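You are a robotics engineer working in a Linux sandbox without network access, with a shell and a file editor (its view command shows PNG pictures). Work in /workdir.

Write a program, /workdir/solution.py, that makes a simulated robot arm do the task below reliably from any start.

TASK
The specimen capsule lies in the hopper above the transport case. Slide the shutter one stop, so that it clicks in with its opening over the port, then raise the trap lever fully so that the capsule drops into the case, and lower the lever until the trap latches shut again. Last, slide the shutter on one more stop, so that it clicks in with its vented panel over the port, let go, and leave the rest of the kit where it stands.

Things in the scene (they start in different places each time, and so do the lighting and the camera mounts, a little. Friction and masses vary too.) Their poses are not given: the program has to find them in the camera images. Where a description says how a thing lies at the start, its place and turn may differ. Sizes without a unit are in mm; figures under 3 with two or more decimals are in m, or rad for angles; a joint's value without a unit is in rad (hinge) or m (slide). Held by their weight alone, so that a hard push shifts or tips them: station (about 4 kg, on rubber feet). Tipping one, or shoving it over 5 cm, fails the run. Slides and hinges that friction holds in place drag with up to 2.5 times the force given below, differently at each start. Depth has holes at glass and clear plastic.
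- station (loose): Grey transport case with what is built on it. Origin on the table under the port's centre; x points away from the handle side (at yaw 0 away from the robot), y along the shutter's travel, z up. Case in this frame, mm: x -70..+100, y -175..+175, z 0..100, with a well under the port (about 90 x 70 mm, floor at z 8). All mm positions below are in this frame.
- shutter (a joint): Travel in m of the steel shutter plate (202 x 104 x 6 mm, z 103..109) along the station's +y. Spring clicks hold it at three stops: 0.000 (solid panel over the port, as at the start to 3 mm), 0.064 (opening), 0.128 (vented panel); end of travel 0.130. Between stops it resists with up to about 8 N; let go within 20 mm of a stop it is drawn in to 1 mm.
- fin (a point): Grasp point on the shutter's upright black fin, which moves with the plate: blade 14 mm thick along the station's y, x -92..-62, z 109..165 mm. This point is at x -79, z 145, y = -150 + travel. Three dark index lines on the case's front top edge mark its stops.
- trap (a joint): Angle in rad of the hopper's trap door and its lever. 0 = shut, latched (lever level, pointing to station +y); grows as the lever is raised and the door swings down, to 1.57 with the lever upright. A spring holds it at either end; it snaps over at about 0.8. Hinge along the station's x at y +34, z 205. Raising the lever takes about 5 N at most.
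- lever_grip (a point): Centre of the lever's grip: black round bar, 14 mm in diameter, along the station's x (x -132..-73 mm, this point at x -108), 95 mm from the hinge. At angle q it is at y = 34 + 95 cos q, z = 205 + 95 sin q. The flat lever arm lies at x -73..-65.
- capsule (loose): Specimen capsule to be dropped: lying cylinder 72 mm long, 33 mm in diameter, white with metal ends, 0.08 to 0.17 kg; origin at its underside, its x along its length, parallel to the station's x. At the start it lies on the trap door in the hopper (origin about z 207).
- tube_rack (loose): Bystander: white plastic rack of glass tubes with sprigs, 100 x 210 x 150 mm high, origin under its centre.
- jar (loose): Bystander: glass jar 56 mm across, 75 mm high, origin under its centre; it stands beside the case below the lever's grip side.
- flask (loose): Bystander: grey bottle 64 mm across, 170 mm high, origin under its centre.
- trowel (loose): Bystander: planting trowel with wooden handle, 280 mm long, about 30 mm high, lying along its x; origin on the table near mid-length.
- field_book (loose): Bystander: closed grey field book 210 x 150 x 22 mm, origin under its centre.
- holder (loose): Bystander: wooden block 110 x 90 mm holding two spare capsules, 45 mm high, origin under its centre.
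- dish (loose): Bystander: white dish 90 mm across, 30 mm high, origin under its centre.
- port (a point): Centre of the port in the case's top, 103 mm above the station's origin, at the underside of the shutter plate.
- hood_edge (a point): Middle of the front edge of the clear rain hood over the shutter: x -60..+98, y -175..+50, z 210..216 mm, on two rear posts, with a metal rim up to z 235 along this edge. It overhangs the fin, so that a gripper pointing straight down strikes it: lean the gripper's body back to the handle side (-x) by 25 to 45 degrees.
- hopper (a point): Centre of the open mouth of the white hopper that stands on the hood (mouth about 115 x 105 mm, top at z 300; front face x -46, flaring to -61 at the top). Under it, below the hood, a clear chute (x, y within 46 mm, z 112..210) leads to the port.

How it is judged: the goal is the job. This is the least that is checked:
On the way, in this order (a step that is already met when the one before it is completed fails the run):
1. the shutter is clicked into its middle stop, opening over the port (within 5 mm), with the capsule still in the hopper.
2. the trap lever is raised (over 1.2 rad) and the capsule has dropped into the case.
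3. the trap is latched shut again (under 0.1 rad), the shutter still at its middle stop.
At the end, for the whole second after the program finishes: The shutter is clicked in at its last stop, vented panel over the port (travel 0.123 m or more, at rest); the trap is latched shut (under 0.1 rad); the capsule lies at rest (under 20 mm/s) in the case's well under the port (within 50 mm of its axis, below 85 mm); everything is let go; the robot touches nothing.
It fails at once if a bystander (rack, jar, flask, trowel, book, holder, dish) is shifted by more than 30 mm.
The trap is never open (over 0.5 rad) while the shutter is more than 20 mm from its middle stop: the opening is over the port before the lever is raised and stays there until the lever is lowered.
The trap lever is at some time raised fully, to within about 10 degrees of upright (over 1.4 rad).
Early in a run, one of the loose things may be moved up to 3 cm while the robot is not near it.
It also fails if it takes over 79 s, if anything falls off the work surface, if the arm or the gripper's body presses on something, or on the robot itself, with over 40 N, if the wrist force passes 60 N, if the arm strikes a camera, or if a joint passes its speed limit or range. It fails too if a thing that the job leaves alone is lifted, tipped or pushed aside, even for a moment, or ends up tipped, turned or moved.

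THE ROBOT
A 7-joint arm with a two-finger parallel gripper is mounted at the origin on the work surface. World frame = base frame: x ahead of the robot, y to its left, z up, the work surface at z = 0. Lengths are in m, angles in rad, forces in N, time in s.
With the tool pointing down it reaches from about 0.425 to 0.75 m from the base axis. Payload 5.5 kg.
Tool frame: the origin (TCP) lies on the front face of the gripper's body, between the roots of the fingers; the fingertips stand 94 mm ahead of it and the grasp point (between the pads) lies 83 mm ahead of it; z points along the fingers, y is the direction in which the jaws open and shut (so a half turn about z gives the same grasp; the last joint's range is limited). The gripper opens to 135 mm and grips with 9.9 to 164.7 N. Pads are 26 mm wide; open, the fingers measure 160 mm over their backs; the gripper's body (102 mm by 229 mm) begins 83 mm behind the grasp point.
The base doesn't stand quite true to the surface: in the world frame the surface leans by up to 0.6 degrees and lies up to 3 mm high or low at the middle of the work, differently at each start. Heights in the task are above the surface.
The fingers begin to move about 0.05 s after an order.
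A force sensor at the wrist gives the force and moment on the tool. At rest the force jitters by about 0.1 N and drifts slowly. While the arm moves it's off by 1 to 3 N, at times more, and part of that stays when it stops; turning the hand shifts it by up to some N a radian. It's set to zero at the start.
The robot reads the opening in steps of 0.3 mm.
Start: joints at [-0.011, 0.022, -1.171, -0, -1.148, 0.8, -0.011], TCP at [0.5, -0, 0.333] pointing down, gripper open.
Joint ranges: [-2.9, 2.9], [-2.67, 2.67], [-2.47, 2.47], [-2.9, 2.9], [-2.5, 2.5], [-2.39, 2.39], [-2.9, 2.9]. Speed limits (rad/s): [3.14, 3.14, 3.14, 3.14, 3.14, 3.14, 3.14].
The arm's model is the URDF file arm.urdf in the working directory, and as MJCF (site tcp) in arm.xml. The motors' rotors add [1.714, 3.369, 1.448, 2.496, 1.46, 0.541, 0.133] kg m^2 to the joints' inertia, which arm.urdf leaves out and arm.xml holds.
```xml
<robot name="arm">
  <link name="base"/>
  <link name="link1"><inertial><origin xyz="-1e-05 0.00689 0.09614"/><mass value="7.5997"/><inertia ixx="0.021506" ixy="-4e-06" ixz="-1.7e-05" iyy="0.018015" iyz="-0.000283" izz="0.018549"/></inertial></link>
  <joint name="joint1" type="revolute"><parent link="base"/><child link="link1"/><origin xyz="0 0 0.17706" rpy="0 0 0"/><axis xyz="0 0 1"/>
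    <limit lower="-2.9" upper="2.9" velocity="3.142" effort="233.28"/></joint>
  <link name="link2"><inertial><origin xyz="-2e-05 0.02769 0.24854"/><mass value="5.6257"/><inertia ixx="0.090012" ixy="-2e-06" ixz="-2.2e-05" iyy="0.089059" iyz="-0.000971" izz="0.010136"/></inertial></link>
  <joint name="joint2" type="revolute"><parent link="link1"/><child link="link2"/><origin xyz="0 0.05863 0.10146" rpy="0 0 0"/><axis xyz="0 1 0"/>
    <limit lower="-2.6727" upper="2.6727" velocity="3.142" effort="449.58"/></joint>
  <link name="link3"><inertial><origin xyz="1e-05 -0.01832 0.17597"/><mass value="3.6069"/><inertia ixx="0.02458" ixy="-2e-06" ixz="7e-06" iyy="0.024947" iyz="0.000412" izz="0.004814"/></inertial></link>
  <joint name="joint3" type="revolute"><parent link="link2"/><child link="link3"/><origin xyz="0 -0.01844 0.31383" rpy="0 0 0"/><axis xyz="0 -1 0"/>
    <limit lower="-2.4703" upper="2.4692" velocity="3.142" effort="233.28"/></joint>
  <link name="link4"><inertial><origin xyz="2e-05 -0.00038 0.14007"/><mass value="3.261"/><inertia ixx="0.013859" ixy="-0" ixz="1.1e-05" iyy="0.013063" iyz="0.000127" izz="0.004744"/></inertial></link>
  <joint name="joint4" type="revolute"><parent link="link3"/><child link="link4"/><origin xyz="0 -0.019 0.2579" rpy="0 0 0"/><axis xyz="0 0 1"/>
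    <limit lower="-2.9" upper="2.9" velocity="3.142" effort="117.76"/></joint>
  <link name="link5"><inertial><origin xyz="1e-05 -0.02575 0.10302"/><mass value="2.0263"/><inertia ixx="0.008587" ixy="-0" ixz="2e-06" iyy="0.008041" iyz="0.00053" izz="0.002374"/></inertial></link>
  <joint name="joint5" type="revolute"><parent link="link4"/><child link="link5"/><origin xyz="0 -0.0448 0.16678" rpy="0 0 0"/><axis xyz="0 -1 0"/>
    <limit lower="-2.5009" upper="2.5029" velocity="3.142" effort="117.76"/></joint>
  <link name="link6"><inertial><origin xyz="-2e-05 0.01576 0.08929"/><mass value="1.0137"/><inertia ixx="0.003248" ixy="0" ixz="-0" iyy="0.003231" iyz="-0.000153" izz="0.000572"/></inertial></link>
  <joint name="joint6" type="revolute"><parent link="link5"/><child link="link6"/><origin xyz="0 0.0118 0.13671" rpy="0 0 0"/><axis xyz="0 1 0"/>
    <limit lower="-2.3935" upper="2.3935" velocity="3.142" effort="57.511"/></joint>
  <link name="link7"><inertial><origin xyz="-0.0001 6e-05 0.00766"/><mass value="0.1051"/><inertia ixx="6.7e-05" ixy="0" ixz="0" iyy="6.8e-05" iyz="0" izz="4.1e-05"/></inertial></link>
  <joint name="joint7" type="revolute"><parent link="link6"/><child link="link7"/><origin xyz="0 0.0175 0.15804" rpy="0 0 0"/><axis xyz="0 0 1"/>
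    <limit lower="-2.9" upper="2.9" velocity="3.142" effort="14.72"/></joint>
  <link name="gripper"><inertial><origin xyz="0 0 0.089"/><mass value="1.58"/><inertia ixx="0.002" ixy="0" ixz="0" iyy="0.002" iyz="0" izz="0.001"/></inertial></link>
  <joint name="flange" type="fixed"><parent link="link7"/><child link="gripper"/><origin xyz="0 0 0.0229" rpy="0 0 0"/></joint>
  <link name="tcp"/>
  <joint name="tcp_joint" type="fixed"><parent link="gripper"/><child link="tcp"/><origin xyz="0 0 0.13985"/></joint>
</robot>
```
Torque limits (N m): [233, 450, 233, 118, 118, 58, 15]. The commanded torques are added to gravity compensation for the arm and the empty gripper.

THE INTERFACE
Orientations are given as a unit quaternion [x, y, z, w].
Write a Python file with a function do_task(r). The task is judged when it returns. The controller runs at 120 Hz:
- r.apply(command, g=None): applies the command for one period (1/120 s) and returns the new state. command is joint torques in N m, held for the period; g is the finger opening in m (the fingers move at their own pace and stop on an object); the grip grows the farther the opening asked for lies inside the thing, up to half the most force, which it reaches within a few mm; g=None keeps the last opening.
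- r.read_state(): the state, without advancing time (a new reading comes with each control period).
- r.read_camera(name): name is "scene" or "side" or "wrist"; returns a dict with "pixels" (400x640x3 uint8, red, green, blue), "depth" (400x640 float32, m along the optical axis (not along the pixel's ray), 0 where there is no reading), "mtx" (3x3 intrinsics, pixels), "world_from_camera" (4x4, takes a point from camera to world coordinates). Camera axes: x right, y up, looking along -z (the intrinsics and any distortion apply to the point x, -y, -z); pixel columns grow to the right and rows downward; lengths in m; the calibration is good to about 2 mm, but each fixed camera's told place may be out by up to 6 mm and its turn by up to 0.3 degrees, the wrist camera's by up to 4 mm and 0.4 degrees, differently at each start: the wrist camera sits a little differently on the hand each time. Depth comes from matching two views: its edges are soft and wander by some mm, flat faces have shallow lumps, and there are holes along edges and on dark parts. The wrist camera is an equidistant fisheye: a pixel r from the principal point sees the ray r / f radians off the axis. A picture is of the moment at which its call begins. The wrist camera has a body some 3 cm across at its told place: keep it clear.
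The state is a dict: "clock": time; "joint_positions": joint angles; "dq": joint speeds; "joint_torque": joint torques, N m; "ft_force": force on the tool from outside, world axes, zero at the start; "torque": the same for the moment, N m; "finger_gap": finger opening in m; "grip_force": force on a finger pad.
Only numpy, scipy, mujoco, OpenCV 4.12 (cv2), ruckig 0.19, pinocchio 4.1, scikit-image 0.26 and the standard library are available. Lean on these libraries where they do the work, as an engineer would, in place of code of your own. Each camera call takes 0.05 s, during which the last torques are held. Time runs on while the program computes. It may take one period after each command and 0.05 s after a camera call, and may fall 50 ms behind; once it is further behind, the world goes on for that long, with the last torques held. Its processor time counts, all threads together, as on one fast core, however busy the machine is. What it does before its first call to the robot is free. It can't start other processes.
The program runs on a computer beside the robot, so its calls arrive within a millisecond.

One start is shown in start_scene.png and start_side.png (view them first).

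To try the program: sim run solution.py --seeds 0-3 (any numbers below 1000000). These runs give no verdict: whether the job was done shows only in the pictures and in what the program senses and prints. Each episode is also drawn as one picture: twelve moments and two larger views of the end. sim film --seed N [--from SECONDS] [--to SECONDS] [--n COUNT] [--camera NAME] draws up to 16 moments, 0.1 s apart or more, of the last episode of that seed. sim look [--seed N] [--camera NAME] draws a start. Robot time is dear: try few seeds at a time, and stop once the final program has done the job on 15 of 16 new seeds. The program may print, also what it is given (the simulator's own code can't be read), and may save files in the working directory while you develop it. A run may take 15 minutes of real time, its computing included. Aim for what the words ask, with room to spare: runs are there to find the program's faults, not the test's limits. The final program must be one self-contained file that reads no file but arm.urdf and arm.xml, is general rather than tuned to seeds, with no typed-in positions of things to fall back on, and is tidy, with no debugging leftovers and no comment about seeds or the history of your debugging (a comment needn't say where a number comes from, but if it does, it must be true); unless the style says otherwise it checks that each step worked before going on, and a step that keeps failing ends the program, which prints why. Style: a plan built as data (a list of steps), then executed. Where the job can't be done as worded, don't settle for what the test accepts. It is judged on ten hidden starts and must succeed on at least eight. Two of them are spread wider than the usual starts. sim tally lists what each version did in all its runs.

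```bash
cd /workdir; ls -la; cat arm.xml; sim --help; nproc
```

View /workdir/start_scene.png

View /workdir/start_side.png

```text
total 772
drwxr-xr-x  3 agent agent   4096 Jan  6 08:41 .
drwxr-xr-x 23 root  root    4096 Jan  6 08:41 ..
-rw-r--r--  1 agent agent   3487 Jan  1  1970 arm.urdf
-rw-r--r--  1 agent agent   2418 Jan  1  1970 arm.xml
drwxr-xr-x  2 agent agent   4096 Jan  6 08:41 pics
-rw-r--r--  1 agent agent 387134 Jan  1  1970 start_scene.png
-rw-r--r--  1 agent agent 380064 Jan  1  1970 start_side.png
<mujoco model="arm">
  <compiler angle="radian" eulerseq="XYZ"/>
  <worldbody>
    <body name="link1" pos="0 0 0.17706" euler="0 0 0">
      <joint name="joint1" axis="0 0 1" range="-2.9 2.9" armature="1.71"/>
      <inertial pos="-1e-05 0.00689 0.09614" mass="7.5997" fullinertia="0.021506 0.018015 0.018549 -4e-06 -1.7e-05 -0.000283"/>
      <body name="link2" pos="0 0.05863 0.10146" euler="0 0 0">
        <joint name="joint2" axis="0 1 0" range="-2.6727 2.6727" armature="3.37"/>
        <inertial pos="-2e-05 0.02769 0.24854" mass="5.6257" fullinertia="0.090012 0.089059 0.010136 -2e-06 -2.2e-05 -0.000971"/>
        <body name="link3" pos="0 -0.01844 0.31383" euler="0 0 0">
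          <joint name="joint3" axis="0 -1 0" range="-2.4703 2.4692" armature="1.45"/>
          <inertial pos="1e-05 -0.01832 0.17597" mass="3.6069" fullinertia="0.02458 0.024947 0.004814 -2e-06 7e-06 0.000412"/>
          <body name="link4" pos="0 -0.019 0.2579" euler="0 0 0">
            <joint name="joint4" axis="0 0 1" range="-2.9 2.9" armature="2.5"/>
            <inertial pos="2e-05 -0.00038 0.14007" mass="3.261" fullinertia="0.013859 0.013063 0.004744 -0 1.1e-05 0.000127"/>
            <body name="link5" pos="0 -0.0448 0.16678" euler="0 0 0">
              <joint name="joint5" axis="0 -1 0" range="-2.5009 2.5029" armature="1.46"/>
              <inertial pos="1e-05 -0.02575 0.10302" mass="2.0263" fullinertia="0.008587 0.008041 0.002374 -0 2e-06 0.00053"/>
              <body name="link6" pos="0 0.0118 0.13671" euler="0 0 0">
                <joint name="joint6" axis="0 1 0" range="-2.3935 2.3935" armature="0.541"/>
                <inertial pos="-2e-05 0.01576 0.08929" mass="1.0137" fullinertia="0.003248 0.003231 0.000572 0 -0 -0.000153"/>
                <body name="link7" pos="0 0.0175 0.15804" euler="0 0 0">
                  <joint name="joint7" axis="0 0 1" range="-2.9 2.9" armature="0.133"/>
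                  <inertial pos="-0.0001 6e-05 0.00766" mass="0.1051" fullinertia="6.7e-05 6.8e-05 4.1e-05 0 0 0"/>
                  <body name="gripper" pos="0 0 0.0229" euler="0 0 0">
                    <inertial pos="0 0 0.089" mass="1.58" diaginertia="0.002 0.002 0.001"/>
                    <site name="tcp" pos="0 0 0.13985"/>
                  </body>
                </body>
              </body>
            </body>
          </body>
        </body>
      </body>
    </body>
  </worldbody>
</mujoco>usage: sim [-h] {run,look,film,tally} ...

positional arguments:
  {run,look,film,tally}

options:
  -h, --help            show this help message and exit
4
```

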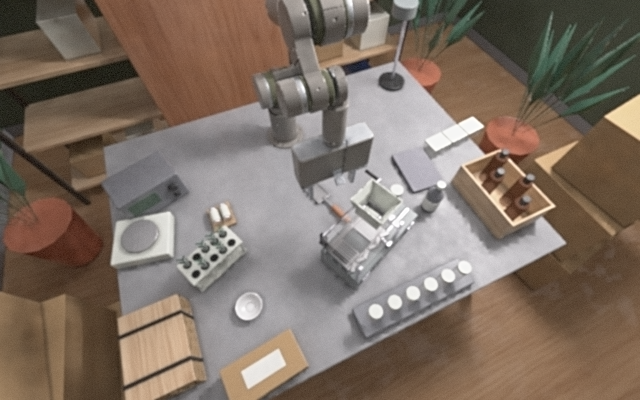

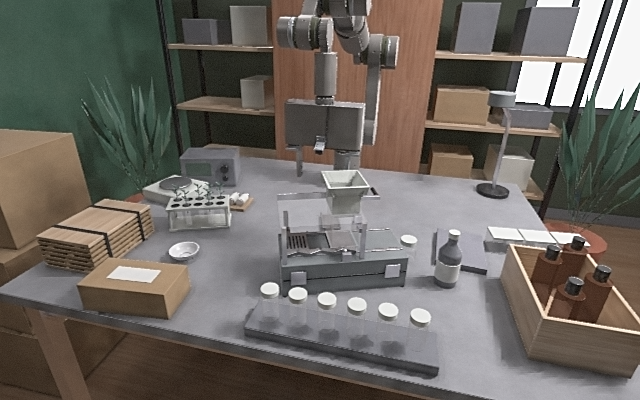

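```bash
cd /workdir; for c in run look film tally; do sim $c --help; done; ls pics; sim look --seed 1 --camera wrist; sim look --seed 2; python -c "import matplotlib; print('mpl')"; python -V
```

```text
usage: sim run [-h] [--seeds SEEDS] [--film] program

positional arguments:
  program

options:
  -h, --help     show this help message and exit
  --seeds SEEDS
  --film
usage: sim look [-h] [--seed SEED] [--camera CAMERA]

options:
  -h, --help       show this help message and exit
  --seed SEED
  --camera CAMERA
usage: sim film [-h] [--seed SEED] [--from START] [--to STOP] [--n N]
                [--camera CAMERA]

options:
  -h, --help       show this help message and exit
  --seed SEED
  --from START
  --to STOP
  --n N
  --camera CAMERA
usage: sim tally [-h] [program]

positional arguments:
  program

options:
  -h, --help  show this help message and exit
picture: /workdir/pics/look_1.png
picture: /workdir/pics/look_2.png
Python 3.13.15
Traceback (most recent call last):
  File "<string>", line 1, in <module>
    import matplotlib; print('mpl')
    ^^^^^^^^^^^^^^^^^
ModuleNotFoundError: No module named 'matplotlib'
```

View /workdir/pics/look_1.png

View /workdir/pics/look_2.png

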